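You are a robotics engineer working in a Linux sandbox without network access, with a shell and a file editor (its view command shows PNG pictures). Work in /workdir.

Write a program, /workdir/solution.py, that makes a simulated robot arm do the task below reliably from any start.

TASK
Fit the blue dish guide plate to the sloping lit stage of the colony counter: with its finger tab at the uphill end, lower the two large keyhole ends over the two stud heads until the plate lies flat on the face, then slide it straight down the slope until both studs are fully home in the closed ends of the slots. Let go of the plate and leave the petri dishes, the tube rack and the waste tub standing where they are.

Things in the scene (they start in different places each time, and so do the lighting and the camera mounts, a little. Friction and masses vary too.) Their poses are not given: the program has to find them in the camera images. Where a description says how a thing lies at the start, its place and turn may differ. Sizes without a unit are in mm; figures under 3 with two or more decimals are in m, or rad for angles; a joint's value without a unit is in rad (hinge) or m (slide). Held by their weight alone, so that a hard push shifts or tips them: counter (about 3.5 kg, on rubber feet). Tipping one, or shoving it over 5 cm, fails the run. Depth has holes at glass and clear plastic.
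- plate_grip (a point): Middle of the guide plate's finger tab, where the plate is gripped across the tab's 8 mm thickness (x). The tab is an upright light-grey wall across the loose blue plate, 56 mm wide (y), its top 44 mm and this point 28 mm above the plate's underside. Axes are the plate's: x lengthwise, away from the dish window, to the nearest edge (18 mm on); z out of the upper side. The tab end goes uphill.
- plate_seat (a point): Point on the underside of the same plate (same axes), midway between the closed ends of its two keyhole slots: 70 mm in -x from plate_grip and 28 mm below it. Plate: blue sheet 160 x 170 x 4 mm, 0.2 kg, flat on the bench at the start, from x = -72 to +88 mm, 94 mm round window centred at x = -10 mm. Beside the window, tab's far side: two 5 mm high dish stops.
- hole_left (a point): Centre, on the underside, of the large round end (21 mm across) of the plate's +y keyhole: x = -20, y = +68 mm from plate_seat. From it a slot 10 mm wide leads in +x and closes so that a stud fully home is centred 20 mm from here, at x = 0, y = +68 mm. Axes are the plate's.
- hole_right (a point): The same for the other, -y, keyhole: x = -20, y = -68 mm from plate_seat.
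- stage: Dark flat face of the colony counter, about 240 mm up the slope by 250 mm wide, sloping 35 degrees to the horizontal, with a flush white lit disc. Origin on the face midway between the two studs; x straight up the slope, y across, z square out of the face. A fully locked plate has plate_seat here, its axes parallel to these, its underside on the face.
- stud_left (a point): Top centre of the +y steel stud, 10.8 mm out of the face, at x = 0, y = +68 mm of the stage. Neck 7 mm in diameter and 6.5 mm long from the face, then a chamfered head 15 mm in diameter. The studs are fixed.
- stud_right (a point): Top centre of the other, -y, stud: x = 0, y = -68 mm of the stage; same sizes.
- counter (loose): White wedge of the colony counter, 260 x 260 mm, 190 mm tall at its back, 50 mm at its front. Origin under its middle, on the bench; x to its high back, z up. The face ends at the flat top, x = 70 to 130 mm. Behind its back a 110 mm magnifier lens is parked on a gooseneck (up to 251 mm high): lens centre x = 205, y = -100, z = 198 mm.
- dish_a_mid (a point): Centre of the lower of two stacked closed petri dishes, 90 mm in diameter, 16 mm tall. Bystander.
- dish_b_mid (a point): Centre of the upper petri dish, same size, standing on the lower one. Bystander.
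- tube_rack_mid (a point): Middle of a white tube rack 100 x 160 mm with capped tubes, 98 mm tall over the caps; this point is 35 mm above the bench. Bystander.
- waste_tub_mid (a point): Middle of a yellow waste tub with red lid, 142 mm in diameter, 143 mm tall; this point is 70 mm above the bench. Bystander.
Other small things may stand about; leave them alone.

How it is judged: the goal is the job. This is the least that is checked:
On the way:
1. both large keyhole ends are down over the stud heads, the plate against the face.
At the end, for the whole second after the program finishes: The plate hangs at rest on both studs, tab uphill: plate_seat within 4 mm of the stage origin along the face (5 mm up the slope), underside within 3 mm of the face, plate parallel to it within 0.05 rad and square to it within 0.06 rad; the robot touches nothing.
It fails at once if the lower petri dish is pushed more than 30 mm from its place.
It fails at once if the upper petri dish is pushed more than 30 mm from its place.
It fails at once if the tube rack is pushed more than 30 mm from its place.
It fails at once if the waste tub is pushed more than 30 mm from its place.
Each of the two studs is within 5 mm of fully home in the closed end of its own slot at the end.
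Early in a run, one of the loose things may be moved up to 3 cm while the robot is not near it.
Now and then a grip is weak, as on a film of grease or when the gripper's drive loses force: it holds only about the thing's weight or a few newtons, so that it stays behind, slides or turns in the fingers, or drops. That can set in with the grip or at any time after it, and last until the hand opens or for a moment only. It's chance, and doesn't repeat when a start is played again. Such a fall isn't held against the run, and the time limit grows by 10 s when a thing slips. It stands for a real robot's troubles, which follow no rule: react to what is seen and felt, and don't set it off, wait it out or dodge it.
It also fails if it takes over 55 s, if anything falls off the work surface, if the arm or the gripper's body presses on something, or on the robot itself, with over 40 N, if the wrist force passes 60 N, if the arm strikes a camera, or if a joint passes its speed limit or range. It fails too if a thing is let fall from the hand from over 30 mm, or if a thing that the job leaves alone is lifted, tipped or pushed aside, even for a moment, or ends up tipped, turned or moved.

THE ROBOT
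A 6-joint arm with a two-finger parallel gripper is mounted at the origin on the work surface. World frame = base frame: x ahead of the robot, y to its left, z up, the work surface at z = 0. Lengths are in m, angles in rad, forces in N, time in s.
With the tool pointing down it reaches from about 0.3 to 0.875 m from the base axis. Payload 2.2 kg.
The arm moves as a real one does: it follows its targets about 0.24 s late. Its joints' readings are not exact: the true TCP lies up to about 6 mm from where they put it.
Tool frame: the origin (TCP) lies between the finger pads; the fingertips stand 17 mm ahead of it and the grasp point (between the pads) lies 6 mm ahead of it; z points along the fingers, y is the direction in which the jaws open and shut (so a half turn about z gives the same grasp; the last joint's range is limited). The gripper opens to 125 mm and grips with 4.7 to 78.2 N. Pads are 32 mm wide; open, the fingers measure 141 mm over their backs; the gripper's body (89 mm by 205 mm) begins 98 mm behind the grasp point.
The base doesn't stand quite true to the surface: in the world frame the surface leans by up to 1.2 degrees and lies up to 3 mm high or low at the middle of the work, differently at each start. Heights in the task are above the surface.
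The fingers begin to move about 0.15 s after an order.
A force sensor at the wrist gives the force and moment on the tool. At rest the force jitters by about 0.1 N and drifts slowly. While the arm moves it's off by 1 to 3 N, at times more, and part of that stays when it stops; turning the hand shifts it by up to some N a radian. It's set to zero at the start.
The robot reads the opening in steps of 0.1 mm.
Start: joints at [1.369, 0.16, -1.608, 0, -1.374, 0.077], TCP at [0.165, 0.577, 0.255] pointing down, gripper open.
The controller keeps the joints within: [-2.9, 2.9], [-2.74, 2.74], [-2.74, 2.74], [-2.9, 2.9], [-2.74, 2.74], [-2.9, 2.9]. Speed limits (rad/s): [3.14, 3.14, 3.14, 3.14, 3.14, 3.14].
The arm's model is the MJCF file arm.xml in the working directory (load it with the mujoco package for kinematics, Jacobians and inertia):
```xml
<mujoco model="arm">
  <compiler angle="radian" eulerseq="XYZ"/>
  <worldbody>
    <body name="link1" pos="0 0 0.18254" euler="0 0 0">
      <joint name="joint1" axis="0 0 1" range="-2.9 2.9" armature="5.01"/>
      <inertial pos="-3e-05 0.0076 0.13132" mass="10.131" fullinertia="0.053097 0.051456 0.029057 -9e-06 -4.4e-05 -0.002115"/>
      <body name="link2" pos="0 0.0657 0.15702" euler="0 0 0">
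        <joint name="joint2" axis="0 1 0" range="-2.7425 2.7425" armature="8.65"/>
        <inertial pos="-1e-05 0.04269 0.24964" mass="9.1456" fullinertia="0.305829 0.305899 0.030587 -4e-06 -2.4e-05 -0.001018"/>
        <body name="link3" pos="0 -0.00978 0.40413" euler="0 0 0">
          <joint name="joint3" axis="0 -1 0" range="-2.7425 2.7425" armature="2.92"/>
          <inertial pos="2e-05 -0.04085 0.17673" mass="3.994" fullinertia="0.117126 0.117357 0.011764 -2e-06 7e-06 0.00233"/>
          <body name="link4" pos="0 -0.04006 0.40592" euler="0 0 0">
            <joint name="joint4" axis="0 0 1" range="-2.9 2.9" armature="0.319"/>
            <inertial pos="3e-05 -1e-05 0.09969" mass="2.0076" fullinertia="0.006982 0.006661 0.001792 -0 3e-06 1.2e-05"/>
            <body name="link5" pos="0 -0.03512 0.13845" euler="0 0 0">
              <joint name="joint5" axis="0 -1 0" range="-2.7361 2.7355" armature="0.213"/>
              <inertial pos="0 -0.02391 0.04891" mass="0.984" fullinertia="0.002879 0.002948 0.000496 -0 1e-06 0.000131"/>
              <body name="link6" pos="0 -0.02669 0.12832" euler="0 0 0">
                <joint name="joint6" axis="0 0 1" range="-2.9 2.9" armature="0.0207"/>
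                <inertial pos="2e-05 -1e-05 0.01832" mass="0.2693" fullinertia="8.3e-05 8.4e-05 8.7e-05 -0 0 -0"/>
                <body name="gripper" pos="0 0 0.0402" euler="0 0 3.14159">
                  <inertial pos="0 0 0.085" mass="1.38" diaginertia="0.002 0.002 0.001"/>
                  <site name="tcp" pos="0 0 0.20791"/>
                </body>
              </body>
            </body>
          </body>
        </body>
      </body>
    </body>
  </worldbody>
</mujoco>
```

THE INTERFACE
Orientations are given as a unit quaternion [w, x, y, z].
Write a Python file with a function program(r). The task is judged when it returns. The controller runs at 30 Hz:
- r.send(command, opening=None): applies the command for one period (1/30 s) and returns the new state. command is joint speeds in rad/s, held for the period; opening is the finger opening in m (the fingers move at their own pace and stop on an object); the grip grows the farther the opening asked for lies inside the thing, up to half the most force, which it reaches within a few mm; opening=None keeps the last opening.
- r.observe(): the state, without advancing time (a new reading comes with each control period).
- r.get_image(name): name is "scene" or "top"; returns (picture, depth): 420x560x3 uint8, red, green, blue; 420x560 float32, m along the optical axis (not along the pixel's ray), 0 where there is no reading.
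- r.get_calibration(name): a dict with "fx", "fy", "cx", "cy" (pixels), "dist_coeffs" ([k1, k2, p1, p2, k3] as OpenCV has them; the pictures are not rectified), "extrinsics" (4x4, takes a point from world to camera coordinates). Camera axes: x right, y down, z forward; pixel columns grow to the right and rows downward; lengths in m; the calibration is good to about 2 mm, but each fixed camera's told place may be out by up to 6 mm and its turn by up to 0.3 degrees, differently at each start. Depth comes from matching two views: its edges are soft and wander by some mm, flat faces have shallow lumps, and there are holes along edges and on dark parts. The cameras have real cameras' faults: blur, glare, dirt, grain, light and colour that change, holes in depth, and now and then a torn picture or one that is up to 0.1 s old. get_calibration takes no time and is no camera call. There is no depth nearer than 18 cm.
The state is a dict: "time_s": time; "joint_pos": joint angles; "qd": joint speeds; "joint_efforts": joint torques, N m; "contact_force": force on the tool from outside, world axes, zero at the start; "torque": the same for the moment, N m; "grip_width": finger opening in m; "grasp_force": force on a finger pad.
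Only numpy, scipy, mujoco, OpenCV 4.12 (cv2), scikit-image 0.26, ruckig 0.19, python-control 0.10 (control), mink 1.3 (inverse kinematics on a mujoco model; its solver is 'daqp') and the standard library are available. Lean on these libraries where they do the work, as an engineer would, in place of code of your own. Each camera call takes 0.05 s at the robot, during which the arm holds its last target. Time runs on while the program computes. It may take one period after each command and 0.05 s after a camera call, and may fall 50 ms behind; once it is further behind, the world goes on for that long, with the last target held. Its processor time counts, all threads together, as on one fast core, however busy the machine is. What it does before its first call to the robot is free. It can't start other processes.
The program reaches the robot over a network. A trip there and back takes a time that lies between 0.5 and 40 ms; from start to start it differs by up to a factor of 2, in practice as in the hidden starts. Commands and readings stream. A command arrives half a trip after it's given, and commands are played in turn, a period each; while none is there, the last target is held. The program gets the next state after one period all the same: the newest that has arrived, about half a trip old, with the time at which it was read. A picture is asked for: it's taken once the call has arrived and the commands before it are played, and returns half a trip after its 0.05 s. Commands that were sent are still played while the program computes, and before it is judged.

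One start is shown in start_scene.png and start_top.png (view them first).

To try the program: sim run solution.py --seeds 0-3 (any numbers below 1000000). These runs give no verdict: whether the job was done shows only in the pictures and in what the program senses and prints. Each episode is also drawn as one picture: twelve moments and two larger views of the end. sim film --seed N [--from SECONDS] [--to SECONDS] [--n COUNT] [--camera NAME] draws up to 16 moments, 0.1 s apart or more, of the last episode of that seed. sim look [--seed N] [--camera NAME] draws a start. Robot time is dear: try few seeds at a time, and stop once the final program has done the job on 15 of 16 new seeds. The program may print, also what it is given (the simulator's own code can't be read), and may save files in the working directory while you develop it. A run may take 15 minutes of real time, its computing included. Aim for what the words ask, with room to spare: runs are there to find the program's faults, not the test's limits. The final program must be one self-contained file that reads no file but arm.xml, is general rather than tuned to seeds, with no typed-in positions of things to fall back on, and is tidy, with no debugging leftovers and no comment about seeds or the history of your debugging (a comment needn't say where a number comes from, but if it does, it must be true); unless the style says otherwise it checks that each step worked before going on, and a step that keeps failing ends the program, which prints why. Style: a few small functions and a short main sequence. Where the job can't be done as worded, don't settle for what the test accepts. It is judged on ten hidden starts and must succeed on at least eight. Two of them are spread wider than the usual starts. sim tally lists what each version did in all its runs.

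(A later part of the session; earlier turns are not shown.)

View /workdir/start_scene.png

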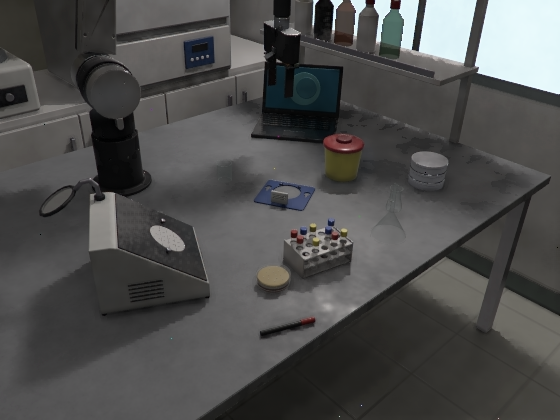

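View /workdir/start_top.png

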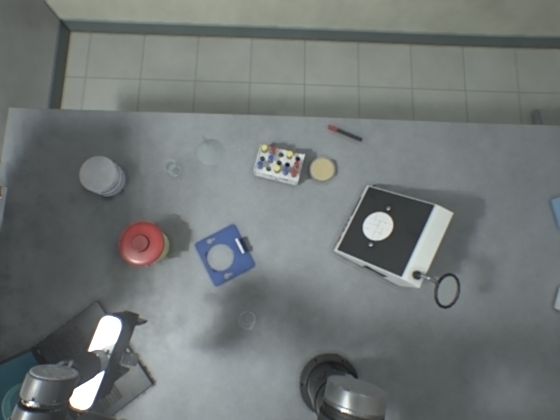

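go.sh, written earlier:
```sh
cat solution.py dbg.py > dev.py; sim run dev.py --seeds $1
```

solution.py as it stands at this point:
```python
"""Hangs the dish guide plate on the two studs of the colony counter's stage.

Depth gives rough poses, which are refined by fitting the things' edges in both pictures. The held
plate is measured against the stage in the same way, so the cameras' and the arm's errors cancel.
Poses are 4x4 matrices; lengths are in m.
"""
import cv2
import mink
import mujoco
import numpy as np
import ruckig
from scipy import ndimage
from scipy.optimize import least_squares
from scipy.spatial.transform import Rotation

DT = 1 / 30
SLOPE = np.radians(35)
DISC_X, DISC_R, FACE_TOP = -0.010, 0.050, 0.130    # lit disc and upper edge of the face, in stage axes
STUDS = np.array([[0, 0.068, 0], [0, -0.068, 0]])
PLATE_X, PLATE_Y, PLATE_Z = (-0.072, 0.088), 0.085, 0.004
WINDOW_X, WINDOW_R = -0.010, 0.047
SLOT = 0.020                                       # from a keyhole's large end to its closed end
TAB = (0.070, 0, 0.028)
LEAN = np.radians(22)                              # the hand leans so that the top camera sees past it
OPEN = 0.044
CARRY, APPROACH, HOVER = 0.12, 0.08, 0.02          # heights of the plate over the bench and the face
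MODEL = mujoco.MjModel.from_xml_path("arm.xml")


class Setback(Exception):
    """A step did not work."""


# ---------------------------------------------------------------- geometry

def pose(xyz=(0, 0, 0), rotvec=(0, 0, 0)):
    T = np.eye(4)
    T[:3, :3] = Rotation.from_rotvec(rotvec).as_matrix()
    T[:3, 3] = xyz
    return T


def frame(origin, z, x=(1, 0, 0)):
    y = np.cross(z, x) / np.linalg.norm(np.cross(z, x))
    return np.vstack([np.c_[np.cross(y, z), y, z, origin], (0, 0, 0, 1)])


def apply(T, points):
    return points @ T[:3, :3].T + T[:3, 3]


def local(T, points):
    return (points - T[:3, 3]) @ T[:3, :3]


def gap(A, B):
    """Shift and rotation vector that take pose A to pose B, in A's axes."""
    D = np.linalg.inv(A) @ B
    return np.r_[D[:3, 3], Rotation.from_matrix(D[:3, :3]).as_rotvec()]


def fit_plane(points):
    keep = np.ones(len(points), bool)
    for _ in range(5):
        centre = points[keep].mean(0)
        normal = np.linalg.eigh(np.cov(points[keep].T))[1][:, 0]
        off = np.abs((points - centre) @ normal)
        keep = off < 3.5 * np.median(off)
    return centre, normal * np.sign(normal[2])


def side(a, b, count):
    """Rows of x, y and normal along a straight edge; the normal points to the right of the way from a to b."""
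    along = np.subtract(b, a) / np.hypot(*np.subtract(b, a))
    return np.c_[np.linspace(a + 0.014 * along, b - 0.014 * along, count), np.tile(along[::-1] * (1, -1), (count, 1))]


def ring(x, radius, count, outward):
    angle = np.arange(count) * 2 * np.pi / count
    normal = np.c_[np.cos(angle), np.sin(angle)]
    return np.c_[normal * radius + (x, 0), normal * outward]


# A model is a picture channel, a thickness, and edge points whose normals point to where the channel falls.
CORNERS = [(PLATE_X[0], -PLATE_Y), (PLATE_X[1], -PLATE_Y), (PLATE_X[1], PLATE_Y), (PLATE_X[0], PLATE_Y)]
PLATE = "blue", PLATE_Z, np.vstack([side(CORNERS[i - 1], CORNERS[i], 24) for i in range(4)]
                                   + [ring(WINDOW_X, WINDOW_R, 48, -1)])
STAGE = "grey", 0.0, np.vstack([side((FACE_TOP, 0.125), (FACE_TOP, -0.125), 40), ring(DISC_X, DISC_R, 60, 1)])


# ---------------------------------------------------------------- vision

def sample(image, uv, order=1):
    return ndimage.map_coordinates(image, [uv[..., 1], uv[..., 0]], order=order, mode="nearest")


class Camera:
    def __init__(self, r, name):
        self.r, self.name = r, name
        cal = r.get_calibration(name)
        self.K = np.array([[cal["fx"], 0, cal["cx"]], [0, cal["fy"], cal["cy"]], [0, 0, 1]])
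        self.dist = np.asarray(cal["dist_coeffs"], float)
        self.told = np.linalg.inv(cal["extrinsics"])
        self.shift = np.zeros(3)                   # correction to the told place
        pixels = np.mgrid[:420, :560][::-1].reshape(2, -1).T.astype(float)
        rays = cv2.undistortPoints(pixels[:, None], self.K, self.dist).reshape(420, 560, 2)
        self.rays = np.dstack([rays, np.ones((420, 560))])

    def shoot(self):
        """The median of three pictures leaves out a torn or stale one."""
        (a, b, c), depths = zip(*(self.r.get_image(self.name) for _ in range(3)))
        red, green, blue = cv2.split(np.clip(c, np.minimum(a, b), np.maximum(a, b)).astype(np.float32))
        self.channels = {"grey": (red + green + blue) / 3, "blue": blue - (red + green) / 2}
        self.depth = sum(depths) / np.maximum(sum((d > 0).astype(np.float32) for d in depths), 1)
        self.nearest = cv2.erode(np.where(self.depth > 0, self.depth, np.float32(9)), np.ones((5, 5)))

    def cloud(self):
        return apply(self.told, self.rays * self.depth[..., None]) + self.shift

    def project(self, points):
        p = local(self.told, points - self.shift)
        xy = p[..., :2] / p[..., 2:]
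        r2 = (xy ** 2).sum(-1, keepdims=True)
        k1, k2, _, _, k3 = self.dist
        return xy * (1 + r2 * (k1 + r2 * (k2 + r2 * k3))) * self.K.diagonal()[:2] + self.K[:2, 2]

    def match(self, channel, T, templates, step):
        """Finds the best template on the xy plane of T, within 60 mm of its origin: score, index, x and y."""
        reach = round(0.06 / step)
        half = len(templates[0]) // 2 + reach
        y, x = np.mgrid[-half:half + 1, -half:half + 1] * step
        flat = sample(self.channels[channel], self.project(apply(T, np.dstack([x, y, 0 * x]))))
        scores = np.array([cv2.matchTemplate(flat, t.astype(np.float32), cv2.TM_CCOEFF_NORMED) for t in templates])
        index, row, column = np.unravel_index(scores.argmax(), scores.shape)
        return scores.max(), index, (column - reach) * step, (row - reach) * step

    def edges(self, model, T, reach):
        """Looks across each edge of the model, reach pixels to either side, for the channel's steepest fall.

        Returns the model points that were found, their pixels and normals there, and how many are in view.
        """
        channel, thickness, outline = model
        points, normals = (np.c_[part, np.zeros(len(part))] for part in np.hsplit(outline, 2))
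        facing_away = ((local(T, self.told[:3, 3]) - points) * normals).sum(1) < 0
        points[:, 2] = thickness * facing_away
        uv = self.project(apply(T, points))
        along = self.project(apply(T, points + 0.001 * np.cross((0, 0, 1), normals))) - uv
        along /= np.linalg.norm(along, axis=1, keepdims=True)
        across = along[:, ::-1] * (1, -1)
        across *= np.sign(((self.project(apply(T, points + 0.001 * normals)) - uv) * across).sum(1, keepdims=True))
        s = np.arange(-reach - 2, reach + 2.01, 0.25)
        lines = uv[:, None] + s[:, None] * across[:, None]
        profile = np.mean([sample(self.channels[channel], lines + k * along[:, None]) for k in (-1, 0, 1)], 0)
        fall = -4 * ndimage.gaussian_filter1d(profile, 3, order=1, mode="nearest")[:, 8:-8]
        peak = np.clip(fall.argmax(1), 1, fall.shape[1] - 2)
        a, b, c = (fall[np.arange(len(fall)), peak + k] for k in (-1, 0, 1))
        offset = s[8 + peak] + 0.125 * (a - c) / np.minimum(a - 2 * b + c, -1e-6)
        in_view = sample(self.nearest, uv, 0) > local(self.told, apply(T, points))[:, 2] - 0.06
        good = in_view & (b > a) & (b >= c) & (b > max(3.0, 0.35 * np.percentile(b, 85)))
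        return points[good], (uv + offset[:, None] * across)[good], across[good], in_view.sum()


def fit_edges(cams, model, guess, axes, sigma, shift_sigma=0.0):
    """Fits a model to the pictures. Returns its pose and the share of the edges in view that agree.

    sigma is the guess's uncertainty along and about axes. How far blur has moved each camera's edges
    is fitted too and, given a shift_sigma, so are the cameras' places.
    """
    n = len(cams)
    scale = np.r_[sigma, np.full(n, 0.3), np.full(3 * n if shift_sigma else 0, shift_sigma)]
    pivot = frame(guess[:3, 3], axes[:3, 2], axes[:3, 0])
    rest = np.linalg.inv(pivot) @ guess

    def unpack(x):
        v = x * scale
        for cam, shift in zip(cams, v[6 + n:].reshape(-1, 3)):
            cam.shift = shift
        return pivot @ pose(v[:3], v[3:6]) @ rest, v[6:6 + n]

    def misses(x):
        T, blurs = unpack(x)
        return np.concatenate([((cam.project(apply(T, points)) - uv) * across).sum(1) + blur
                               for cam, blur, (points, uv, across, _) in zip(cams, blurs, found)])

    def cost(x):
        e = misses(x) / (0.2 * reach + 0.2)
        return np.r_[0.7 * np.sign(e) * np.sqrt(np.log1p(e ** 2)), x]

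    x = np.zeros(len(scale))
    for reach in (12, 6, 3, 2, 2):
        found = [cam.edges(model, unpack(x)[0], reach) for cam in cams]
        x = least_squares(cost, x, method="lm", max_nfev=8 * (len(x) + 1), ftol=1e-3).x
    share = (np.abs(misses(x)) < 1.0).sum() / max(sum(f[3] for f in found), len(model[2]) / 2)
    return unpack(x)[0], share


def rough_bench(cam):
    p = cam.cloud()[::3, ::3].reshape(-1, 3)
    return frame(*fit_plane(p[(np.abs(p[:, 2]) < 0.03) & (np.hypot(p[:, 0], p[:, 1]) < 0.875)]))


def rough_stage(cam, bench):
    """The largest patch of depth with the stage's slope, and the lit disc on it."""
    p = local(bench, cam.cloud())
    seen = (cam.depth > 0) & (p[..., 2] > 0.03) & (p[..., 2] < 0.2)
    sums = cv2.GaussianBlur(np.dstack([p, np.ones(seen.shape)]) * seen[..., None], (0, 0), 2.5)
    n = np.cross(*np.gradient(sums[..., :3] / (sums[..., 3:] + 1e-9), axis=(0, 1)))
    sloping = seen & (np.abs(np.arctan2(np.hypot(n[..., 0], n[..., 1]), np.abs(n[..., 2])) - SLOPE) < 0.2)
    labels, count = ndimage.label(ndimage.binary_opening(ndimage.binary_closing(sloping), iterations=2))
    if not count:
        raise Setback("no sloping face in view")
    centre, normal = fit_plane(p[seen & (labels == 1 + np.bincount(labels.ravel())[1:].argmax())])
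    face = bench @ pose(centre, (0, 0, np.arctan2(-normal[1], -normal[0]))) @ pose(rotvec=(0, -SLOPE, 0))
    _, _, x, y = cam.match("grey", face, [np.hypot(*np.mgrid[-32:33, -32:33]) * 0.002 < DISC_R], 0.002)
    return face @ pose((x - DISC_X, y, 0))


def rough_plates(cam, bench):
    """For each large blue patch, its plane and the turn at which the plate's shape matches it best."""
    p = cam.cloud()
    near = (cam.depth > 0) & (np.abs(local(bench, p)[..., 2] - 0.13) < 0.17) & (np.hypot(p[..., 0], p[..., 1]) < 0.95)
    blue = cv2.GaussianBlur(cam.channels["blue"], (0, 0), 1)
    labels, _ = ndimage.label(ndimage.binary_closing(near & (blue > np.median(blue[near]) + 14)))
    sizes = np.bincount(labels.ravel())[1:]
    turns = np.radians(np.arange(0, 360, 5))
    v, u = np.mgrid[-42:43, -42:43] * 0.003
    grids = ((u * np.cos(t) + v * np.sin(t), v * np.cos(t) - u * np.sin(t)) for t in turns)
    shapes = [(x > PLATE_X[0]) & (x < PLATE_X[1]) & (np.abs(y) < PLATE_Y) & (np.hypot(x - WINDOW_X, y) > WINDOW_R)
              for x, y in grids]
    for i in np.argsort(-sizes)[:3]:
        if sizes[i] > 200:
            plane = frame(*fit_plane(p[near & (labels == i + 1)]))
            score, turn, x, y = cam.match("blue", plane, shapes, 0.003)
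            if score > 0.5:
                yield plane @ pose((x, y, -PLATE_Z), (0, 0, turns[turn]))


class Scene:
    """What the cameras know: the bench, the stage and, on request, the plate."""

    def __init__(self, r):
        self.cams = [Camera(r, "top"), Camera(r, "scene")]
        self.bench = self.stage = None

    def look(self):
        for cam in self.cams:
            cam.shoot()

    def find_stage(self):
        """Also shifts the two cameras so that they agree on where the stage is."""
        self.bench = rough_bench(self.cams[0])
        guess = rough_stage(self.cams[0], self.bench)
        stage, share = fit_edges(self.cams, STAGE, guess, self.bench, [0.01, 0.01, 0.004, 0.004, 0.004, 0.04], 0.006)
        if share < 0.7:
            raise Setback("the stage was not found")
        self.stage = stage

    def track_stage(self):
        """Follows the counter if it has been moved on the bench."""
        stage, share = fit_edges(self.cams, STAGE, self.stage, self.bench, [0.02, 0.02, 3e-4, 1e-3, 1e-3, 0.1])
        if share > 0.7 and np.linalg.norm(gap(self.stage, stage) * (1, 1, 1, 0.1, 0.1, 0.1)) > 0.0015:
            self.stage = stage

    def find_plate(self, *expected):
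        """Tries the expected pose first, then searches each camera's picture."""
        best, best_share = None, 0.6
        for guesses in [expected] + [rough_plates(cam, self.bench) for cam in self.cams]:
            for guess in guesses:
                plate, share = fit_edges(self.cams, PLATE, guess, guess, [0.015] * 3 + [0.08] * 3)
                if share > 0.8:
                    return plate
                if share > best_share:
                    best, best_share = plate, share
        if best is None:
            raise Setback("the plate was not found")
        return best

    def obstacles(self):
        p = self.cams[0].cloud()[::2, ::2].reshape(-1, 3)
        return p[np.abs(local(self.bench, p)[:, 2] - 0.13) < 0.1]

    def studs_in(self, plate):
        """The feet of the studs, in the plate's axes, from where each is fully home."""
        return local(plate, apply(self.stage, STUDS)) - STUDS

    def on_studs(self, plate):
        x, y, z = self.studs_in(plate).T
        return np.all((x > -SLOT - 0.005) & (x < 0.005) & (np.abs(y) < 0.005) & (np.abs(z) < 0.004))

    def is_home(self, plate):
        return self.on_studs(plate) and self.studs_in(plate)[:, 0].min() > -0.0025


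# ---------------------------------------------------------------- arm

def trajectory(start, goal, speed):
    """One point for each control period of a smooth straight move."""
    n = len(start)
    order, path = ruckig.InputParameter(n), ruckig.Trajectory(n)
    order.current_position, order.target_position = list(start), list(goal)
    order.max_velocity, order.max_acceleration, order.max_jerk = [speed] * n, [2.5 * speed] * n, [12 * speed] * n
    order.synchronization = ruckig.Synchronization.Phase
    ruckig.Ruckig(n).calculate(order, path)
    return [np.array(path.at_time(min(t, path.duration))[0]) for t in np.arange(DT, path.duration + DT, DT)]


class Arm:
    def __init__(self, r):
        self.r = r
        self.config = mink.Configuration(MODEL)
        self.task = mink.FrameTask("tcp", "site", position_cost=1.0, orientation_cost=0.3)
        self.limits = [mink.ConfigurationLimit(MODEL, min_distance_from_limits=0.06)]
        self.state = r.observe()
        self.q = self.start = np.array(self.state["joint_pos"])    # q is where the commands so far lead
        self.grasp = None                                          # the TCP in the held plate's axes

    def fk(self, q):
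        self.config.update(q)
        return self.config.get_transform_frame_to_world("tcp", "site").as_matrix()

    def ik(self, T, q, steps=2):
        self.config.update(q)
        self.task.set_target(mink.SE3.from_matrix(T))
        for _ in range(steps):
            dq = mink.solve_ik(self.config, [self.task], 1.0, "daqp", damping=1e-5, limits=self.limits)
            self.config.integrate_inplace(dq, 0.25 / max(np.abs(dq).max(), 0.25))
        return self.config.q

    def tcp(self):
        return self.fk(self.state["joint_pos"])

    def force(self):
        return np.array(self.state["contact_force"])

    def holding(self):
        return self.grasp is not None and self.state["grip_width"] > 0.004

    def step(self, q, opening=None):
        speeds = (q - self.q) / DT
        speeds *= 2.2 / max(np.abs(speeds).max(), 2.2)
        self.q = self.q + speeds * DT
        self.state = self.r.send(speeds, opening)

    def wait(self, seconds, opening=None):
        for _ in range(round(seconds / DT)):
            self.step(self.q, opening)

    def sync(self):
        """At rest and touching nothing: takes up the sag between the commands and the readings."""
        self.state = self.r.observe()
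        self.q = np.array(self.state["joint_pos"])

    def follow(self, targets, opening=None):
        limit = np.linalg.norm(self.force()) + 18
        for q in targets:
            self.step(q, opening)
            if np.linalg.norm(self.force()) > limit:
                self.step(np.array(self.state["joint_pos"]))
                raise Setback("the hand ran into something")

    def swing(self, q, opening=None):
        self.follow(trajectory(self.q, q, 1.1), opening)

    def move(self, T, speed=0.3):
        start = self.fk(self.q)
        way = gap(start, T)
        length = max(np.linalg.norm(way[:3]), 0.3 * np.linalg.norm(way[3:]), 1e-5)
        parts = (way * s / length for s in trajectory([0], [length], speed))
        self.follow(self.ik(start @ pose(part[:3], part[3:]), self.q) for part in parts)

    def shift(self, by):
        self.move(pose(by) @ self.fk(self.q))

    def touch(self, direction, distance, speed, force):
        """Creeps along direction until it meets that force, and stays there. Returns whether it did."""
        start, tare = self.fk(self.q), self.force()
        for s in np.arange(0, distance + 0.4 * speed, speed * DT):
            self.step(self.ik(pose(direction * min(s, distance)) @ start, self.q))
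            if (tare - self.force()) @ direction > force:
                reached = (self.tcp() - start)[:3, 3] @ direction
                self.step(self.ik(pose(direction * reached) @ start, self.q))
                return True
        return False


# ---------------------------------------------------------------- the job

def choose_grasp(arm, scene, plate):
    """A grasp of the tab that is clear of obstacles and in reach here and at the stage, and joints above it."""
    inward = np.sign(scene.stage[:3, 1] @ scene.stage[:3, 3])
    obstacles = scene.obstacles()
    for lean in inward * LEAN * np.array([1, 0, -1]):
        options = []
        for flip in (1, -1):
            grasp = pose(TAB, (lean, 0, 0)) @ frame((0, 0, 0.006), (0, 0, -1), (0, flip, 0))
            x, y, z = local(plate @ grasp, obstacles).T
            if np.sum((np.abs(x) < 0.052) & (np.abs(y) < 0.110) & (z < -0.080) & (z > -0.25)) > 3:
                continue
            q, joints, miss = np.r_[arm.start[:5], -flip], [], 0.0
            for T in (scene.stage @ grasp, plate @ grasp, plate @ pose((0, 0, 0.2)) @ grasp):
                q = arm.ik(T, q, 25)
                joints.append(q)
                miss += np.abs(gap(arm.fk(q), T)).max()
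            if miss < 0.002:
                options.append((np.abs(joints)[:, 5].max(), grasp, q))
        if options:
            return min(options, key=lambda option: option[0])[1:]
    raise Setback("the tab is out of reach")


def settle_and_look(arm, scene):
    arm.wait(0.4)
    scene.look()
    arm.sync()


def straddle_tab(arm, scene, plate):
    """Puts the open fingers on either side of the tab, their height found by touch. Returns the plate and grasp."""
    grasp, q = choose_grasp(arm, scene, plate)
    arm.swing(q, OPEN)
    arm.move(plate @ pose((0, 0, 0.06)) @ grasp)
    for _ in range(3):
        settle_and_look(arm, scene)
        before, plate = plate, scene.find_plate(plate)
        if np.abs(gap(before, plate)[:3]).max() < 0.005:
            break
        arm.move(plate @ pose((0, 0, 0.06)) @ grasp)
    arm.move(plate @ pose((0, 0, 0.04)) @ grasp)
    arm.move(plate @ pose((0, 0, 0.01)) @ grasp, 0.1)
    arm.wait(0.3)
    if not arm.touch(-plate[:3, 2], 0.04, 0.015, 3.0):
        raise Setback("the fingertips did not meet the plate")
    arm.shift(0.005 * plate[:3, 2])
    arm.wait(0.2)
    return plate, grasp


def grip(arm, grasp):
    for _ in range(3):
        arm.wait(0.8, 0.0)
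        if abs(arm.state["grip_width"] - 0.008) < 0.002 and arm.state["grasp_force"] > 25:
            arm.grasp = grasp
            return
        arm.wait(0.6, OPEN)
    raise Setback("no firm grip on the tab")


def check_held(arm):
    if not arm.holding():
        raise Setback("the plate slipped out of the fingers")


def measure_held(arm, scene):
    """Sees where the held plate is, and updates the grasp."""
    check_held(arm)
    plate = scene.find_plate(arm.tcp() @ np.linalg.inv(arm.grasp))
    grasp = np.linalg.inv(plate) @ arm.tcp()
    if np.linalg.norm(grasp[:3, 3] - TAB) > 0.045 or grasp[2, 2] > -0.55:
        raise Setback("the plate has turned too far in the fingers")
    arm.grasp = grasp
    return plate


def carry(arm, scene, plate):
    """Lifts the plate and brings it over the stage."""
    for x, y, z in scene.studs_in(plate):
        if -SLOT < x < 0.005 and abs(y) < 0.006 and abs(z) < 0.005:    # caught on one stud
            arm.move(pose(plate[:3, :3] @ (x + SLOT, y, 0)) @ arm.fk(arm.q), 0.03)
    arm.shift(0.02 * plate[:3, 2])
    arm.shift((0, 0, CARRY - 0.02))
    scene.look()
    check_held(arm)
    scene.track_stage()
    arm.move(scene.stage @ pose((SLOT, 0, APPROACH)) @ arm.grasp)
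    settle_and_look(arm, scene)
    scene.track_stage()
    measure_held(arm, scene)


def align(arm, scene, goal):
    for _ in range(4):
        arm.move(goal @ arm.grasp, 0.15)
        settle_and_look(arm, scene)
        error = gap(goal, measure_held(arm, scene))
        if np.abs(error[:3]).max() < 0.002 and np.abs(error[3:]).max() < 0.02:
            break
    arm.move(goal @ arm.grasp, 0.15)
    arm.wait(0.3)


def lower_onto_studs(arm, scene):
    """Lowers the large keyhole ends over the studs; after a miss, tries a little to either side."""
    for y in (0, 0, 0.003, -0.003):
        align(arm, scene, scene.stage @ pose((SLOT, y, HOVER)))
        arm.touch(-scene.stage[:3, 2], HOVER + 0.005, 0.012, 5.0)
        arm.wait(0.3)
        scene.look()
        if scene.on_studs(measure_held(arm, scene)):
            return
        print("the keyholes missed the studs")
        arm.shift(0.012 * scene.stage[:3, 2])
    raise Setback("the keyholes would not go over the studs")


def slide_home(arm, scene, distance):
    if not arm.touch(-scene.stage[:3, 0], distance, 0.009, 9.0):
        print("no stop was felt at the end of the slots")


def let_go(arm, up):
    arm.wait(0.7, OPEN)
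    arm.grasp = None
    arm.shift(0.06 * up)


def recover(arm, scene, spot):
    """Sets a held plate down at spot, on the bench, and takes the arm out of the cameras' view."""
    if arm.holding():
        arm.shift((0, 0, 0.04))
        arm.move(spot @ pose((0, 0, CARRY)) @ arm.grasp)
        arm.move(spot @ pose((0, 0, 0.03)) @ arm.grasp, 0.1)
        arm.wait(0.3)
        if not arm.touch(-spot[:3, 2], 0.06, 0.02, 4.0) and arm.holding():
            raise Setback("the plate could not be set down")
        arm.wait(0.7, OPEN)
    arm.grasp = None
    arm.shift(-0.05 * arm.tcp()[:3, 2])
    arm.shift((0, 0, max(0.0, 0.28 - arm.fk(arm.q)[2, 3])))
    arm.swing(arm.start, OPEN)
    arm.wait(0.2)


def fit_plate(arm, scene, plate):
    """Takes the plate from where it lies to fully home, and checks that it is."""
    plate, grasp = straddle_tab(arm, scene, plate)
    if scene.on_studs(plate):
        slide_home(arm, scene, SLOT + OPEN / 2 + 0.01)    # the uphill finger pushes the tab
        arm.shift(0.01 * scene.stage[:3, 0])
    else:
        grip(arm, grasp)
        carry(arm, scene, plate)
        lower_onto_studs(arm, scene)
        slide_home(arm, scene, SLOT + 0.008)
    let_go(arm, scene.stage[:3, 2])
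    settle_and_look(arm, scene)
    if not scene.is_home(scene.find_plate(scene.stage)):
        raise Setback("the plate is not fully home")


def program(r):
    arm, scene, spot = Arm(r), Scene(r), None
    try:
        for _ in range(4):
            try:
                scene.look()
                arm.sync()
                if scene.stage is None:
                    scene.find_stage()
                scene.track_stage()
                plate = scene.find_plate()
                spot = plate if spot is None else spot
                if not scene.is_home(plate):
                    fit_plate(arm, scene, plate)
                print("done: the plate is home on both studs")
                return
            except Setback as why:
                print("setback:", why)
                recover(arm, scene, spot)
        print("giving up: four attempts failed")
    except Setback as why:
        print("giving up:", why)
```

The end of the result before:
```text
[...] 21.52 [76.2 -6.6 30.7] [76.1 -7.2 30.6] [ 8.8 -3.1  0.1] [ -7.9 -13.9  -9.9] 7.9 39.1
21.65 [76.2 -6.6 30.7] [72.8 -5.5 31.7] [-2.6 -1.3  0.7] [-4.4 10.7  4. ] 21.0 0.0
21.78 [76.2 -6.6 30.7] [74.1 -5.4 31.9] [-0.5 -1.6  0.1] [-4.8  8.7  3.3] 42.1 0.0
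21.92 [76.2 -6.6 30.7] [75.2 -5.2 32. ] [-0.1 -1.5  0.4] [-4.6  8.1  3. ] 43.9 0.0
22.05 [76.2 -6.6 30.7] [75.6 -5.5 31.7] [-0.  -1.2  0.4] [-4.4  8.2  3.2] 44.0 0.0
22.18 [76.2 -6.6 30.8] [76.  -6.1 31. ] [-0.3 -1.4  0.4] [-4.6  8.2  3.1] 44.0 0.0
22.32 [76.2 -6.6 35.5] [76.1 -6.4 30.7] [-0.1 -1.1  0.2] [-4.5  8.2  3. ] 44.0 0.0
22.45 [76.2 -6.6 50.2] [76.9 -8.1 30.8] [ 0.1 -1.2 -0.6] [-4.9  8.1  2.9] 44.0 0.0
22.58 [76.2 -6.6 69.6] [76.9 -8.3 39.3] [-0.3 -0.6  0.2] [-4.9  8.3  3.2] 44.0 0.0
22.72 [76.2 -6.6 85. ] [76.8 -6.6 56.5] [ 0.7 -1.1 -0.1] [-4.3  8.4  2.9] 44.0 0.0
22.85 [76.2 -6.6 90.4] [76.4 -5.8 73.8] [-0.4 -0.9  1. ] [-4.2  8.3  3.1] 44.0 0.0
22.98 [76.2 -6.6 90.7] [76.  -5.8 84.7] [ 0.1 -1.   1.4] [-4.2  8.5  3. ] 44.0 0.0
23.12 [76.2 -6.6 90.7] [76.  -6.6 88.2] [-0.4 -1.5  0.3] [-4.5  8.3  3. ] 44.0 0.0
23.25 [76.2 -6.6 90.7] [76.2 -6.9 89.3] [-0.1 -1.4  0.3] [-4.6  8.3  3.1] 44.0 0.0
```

```bash
cd /workdir; python3 - <<'E'
s=open('solution.py').read()
s=s.replace('''        print("no stop was felt at the end of the slots")
''','''        print("no stop was felt at the end of the slots")
    arm.wait(0.3)
''')
open('solution.py','w').write(s)
E
rm data/run_*; sh go.sh 4-11
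```

```text
seed 4: ran (24.9 s, 0.33 s of it while the program computed)
  peaks (forces smoothed over 0.04 s; joint_speed as a share of its limit): {'wrist_N': 11.54, 'joint_speed': 0.34}
  printed:
      0.3 stage 1.00 [ 594.7 -174.9  113.7] yaw -129
      0.3 plate 0.99 [432.5 180.2   3.5] yaw -103 tilt 1 vs guess [ 1.4 -0.8 13.8 -0.3 17.1 29.9]
      3.8 plate 0.98 [431.9 180.5   3.2] yaw -103 tilt 1 vs guess [-0.2 -0.6 -0.3 -0.7  0.2 -0.3]
      7.1 touch True went 16.7 dF(stage) [ 5.4 -0.9  4.4] 
     12.8 plate 0.99 in stage [13.2 -1.8 80.   5.6  3.   8. ] vs guess [-6.6 -1.5  0.2  5.6  3.   7.5]
     14.7 plate 0.99 in stage [20.5  0.7 19.5  0.7 -0.9 -9.9] vs guess [ 0.4  0.5 -0.5  0.7 -0.7 -9.6]
     17.5 touch True went 19.5 dF(stage) [ 0.3 -1.8  7.3] [20.   1.2  0.2  3.7  1.   0. ]
     17.8 plate 0.96 in stage [20.3  1.4  0.6  2.5  1.5  1.4] vs guess [ 0.3 -0.1  0.3 -1.7  0.3  1.2]
     21.1 touch True went 21.4 dF(stage) [9.5 1.  0.7] [-0.9  0.2  0.  -3.  -5.1 -2.1]
     23.6 plate 0.97 in stage [-0.4  0.7  0.4  2.7  2.3 -7.2] vs guess [-0.4  0.7  0.4  2.7  2.3 -7.2]
    done: the plate is home on both studs
seed 5: ran (27.58 s, 0.31 s of it while the program computed)
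  peaks (forces smoothed over 0.04 s; joint_speed as a share of its limit): {'wrist_N': 11.58, 'joint_speed': 0.35}
  printed:
      0.3 stage 0.99 [ 585.4 -144.   112.6] yaw -122
      0.3 plate 0.92 [396.  311.7   7.5] yaw -111 tilt 0 vs guess [  2.5  -2.9  -0.2  -0.4   2.9 -13.2]
      4.3 plate 0.91 [413.9 298.2   6.9] yaw -111 tilt 0 vs guess [ 6.3 21.5 -0.4  1.8 -0.6 -1.3]
      5.6 plate 0.92 [413.9 297.6   7.2] yaw -110 tilt 0 vs guess [ 0.5  0.2  0.3 -1.9 -2.9  7. ]
      9.3 touch True went 24.4 dF(stage) [ 5.4 -1.7  4.9] 
     15.3 plate 1.00 in stage [18.  -0.9 86.5 -0.1  0.4  3.2] vs guess [-2.  -0.8  6.5 -0.   0.3  3. ]
     17.2 plate 0.96 in stage [20.6  0.9 20.2  5.   5.8 -4.6] vs guess [ 0.4  0.7  0.1  4.9  5.9 -4.4]
     20.0 touch True went 19.7 dF(stage) [ 0.3 -1.8  6.7] [19.7  1.3 -0.5  3.8  0.7  0.4]
     20.3 plate 0.98 in stage [20.   1.6 -0.   7.3 -3.1  3. ] vs guess [ 0.2 -0.   0.5  2.7 -3.9  2.3]
     23.8 touch True went 21.8 dF(stage) [9.9 2.7 0.2] [ -1.6   0.2  -0.4   1.  -11.1  -0.9]
     26.3 plate 0.98 in stage [-0.6 -0.   0.   6.4  0.9 -8.1] vs guess [-0.6 -0.   0.   6.4  0.9 -8.1]
    done: the plate is home on both studs
seed 6: ran (26.82 s, 0.32 s of it while the program computed)
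  peaks (forces smoothed over 0.04 s; joint_speed as a share of its limit): {'wrist_N': 11.09, 'joint_speed': 0.33}
  printed:
      0.3 stage 0.99 [ 565.6 -196.2  116.7] yaw -119
      0.3 plate 0.97 [431.9 258.2   7.7] yaw -83 tilt 1 vs guess [ 2.3 -1.2 11.  11.5 15.1 38.5]
      3.7 plate 0.95 [431.2 258.6   7.2] yaw -83 tilt 0 vs guess [ -0.5  -0.7  -0.5   1.6   2.8 -11.8]
      7.2 touch True went 20.7 dF(stage) [ 5.1 -1.1  3.9] 
     14.6 plate 0.95 in stage [14.5  1.9 84.4  0.1 -1.8  8.1] vs guess [-5.2  2.2  4.5  0.2 -1.8  7.6]
     16.4 plate 0.96 in stage [20.2  0.7 20.6  4.6  2.8 -4.7] vs guess [ 0.1  0.5  0.5  4.5  3.  -4.4]
     19.2 touch True went 19.8 dF(stage) [-0.2 -1.9  6.9] [19.8  1.6  0.   4.3  0.6  0.5]
     19.5 plate 0.92 in stage [20.1  1.6 -0.   8.9 -1.5  2.5] vs guess [ 0.2 -0.3 -0.   3.6 -2.1  1.7]
     23.0 touch True went 22.0 dF(stage) [10.   2.8 -0.9] [-1.7 -0.1 -0.3  2.1 -9.8 -0.2]
     25.5 plate 0.97 in stage [-1.3 -0.4  0.   8.3 -2.2 -3.9] vs guess [-1.3 -0.4  0.   8.3 -2.2 -3.9]
    done: the plate is home on both studs
seed 7: ran (25.79 s, 0.33 s of it while the program computed)
  peaks (forces smoothed over 0.04 s; joint_speed as a share of its limit): {'wrist_N': 11.64, 'joint_speed': 0.34}
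  printed:
      0.3 stage 1.00 [ 573.2 -130.3  114.9] yaw -125
      0.3 plate 0.93 [470.2 306.4   8.7] yaw -63 tilt 1 vs guess [ 0.8 -0.8 12.  -6.8 13.6 29.4]
      3.7 plate 0.91 [469.3 307.5   7.8] yaw -64 tilt 1 vs guess [ -1.4  -0.3  -0.9   4.2   1.4 -11.7]
      7.5 touch True went 24.5 dF(stage) [ 4.5 -0.8  3.5] 
      9.9   GRIP w 7.9 f 20.3
     10.0   GRIP w 7.8 f 39.1
     10.5 stage 1.00 [-15.9  14.2  11.1  -0.2   0.1  -0.2]
     13.4 plate 0.98 in stage [ 14.4  -3.6  84.9 -12.1  -0.5   6. ] vs guess [ -5.3  -3.4   5.  -12.   -0.5   5.5]
     15.3 plate 0.96 in stage [20.1 -0.1 20.   0.9  0.2 -7.4] vs guess [-0.  -0.2  0.1  0.9  0.5 -7.1]
     18.1 touch True went 19.3 dF(stage) [ 0.1 -1.3  6.5] [19.9  0.9 -0.   2.5  0.5  0.1]
     18.4 plate 0.91 in stage [20.5  1.7  0.6  4.9 -0.6 -1.4] vs guess [ 0.6  0.6  0.6  1.5 -1.3 -1.7]
     22.0 touch True went 22.5 dF(stage) [ 9.6  2.3 -0.2] [ -1.6   0.6  -0.4  -0.5 -12.   -3. ]
     24.5 plate 0.98 in stage [-0.8  0.4  0.1  0.5 -8.1 -1.8] vs guess [-0.8  0.4  0.1  0.5 -8.1 -1.8]
    done: the plate is home on both studs
seed 8: ran (26.18 s, 0.27 s of it while the program computed)
  peaks (forces smoothed over 0.04 s; joint_speed as a share of its limit): {'wrist_N': 8.46, 'joint_speed': 0.34}
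  printed:
      0.3 stage 1.00 [ 542.2 -119.3  118.5] yaw -107
      0.3 plate 0.96 [535.9 228.1   3.3] yaw -85 tilt 1 vs guess [ 0.9 -0.3  3.1 20.1  5.6  1. ]
      3.8 plate 0.94 [551.9 232.8   2.9] yaw -85 tilt 1 vs guess [-3.2 16.3 -0.4  0.7 -4.7  4.3]
      5.0 plate 0.95 [552.1 232.9   2.8] yaw -85 tilt 1 vs guess [-0.1  0.2 -0.1  1.9  1.6 -3.8]
      8.5 touch True went 21.9 dF(stage) [ 3.2 -1.2  3.1] 
     14.1 plate 0.95 in stage [19.5  3.  85.2 -0.2  6.  -4.7] vs guess [-0.3  3.   5.2 -0.2  5.9 -4.9]
     15.9 plate 0.98 in stage [19.9 -0.1 20.   0.4  2.1 -3.5] vs guess [-0.3 -0.2 -0.   0.4  2.3 -3.4]
     18.6 touch True went 19.6 dF(stage) [-0.2 -0.8  5.8] [20.1  1.4 -0.4  3.3  0.3  0.1]
     18.9 plate 0.96 in stage [21.4  0.9  0.6 16.3 -2.1 -5.1] vs guess [ 1.3  0.4  2.2 15.2 -2.1 -5.5]
     22.3 touch True went 22.5 dF(stage) [ 9.7 -1.3 -2.9] [-1.   0.4  1.7 13.7 -7.9 -8.2]
     24.9 plate 0.94 in stage [-0.8  0.8  0.1 13.4 -2.7 -3. ] vs guess [-0.8  0.8  0.1 13.4 -2.7 -3. ]
    done: the plate is home on both studs
seed 9: ran (27.12 s, 0.31 s of it while the program computed)
  peaks (forces smoothed over 0.04 s; joint_speed as a share of its limit): {'wrist_N': 9.93, 'joint_speed': 0.35}
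  printed:
      0.3 stage 0.99 [ 590.4 -196.6  120.6] yaw -107
      0.3 plate 0.89 [597.7 210.3   5.5] yaw -74 tilt 2 vs guess [  2.   -2.5   8.8 -19.9  -2.4  10.9]
      3.9 plate 0.92 [584.1 229.4   5.5] yaw -75 tilt 1 vs guess [-22.1  -7.9   0.3  16.9   2.9 -18. ]
      5.3 plate 0.91 [583.9 229.4   5.5] yaw -75 tilt 1 vs guess [-0.  -0.2 -0.  -4.3  0.6  8.4]
      9.1 touch True went 25.8 dF(stage) [ 4.2 -2.1  4. ] 
     14.9 plate 0.95 in stage [13.7  2.1 89.7  1.1  8.6  3.5] vs guess [-6.   2.1  9.5  0.7  8.3  3.2]
     16.8 plate 0.97 in stage [19.6 -0.2 20.6 -1.1  1.5 -4.2] vs guess [-0.6 -0.3  0.6 -1.1  1.7 -4.1]
     19.5 touch True went 20.4 dF(stage) [-0.2 -1.6  7.5] [20.   1.7 -0.5  4.1  0.1  0.5]
     19.8 plate 0.95 in stage [20.6  2.5 -0.  10.7 -1.8 -6. ] vs guess [ 0.6  0.4  0.5  5.6 -1.8 -6.9]
     23.3 touch True went 22.8 dF(stage) [ 9.9  3.3 -2.8] [-2.   0.5 -0.2  4.2 -7.8 -8.1]
     25.8 plate 0.97 in stage [-1.4  0.5 -0.1  6.9 -2.5 -5.4] vs guess [-1.4  0.5 -0.1  6.9 -2.5 -5.4]
    done: the plate is home on both studs
seed 10: ran (25.94 s, 0.37 s of it while the program computed)
  peaks (forces smoothed over 0.04 s; joint_speed as a share of its limit): {'wrist_N': 11.67, 'joint_speed': 0.34}
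  printed:
      0.4 stage 0.99 [ 604.1 -208.3  118.3] yaw -127
      0.4 plate 0.97 [428.  263.2  12.1] yaw -70 tilt 1 vs guess [ 0.8  2.2 -0.6  4.6 -1.1 -1. ]
      3.8 plate 0.94 [427.3 263.9  11.7] yaw -71 tilt 1 vs guess [ -0.9  -0.4  -0.5   2.7   1.6 -10.1]
      7.7 touch True went 26.3 dF(stage) [ 4.7 -0.4  3.7] 
     10.6 stage 0.99 [  0.3 -16.9  -0.2   0.1   0.    0.1]
     13.7 plate 0.97 in stage [12.3 -7.6 93.2 -3.8  4.6 -0.2] vs guess [-7.4 -7.4 13.4 -3.7  4.5 -0.6]
     15.6 plate 0.98 in stage [20.1  0.7 20.3  2.8  0.8 -4.6] vs guess [-0.1  0.5  0.2  2.8  1.  -4.3]
     18.4 touch True went 19.2 dF(stage) [ 0.1 -1.8  7.4] [19.7  1.6 -0.1  4.8  0.9  0.5]
     18.7 plate 0.98 in stage [20.   1.6  0.2  7.  -2.   2. ] vs guess [ 0.3 -0.3  0.4  1.6 -2.8  0.8]
     22.1 touch True went 21.3 dF(stage) [9.6 2.6 0.8] [ -1.2   0.   -0.   -0.3 -10.4  -3.2]
     24.6 plate 0.98 in stage [-0.7  0.4  0.4 12.4 -0.5 -4.4] vs guess [-0.7  0.4  0.4 12.4 -0.5 -4.4]
    done: the plate is home on both studs
seed 11: ran (26.78 s, 0.34 s of it while the program computed)
  peaks (forces smoothed over 0.04 s; joint_speed as a share of its limit): {'wrist_N': 14.43, 'joint_speed': 0.35}
  printed:
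      0.4 stage 1.00 [ 528.1 -180.6  115.7] yaw -131
      0.4 plate 0.99 [500.1 219.6  -0. ] yaw -116 tilt 1 vs guess [ -0.7   0.    3.3   7.1   2.2 -16.5]
      4.1 plate 0.96 [505.4 199.3  -0.4] yaw -116 tilt 1 vs guess [16.  13.6 -0.7 -2.1  4.2 -5.5]
      5.5 plate 0.97 [505.6 199.2  -0.2] yaw -116 tilt 1 vs guess [-0.   0.2  0.1  1.5 -0.2 -0. ]
      9.0 touch True went 21.3 dF(stage) [ 5.6 -1.2  4.5] 
     14.7 plate 0.98 in stage [20.8  2.3 83.2  2.7 -1.9  5.2] vs guess [ 0.8  2.4  3.2  2.6 -2.2  5.1]
     16.5 plate 0.99 in stage [20.4  0.6 19.8 -2.3  0.4  0.9] vs guess [ 0.3  0.4 -0.2 -2.3  0.5  1.1]
     19.1 touch True went 19.4 dF(stage) [ 0.2 -2.1  7.7] [20.   0.9  0.1  2.5  0.5 -0. ]
     19.4 plate 0.97 in stage [20.3  1.3  0.4  6.3  3.5 -3.7] vs guess [ 0.3  0.   0.3  2.8  2.8 -3.8]
     22.9 touch True went 21.1 dF(stage) [10.  -0.8  1.4] [-0.5  1.4 -0.3  3.8 -7.6 -5.8]
     25.5 plate 0.96 in stage [-0.4  0.9  0.   4.2  0.4 -1.4] vs guess [-0.4  0.9  0.   4.2  0.4 -1.4]
    done: the plate is home on both studs
seed 4 drawn, picture: /workdir/pics/film_23_4.png
seed 5 drawn, picture: /workdir/pics/film_23_5.png
seed 6 drawn, picture: /workdir/pics/film_23_6.png
seed 7 drawn, picture: /workdir/pics/film_23_7.png
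seed 8 drawn, picture: /workdir/pics/film_23_8.png
seed 9 drawn, picture: /workdir/pics/film_23_9.png
seed 10 drawn, picture: /workdir/pics/film_23_10.png
seed 11 drawn, picture: /workdir/pics/film_23_11.png
8 run
```

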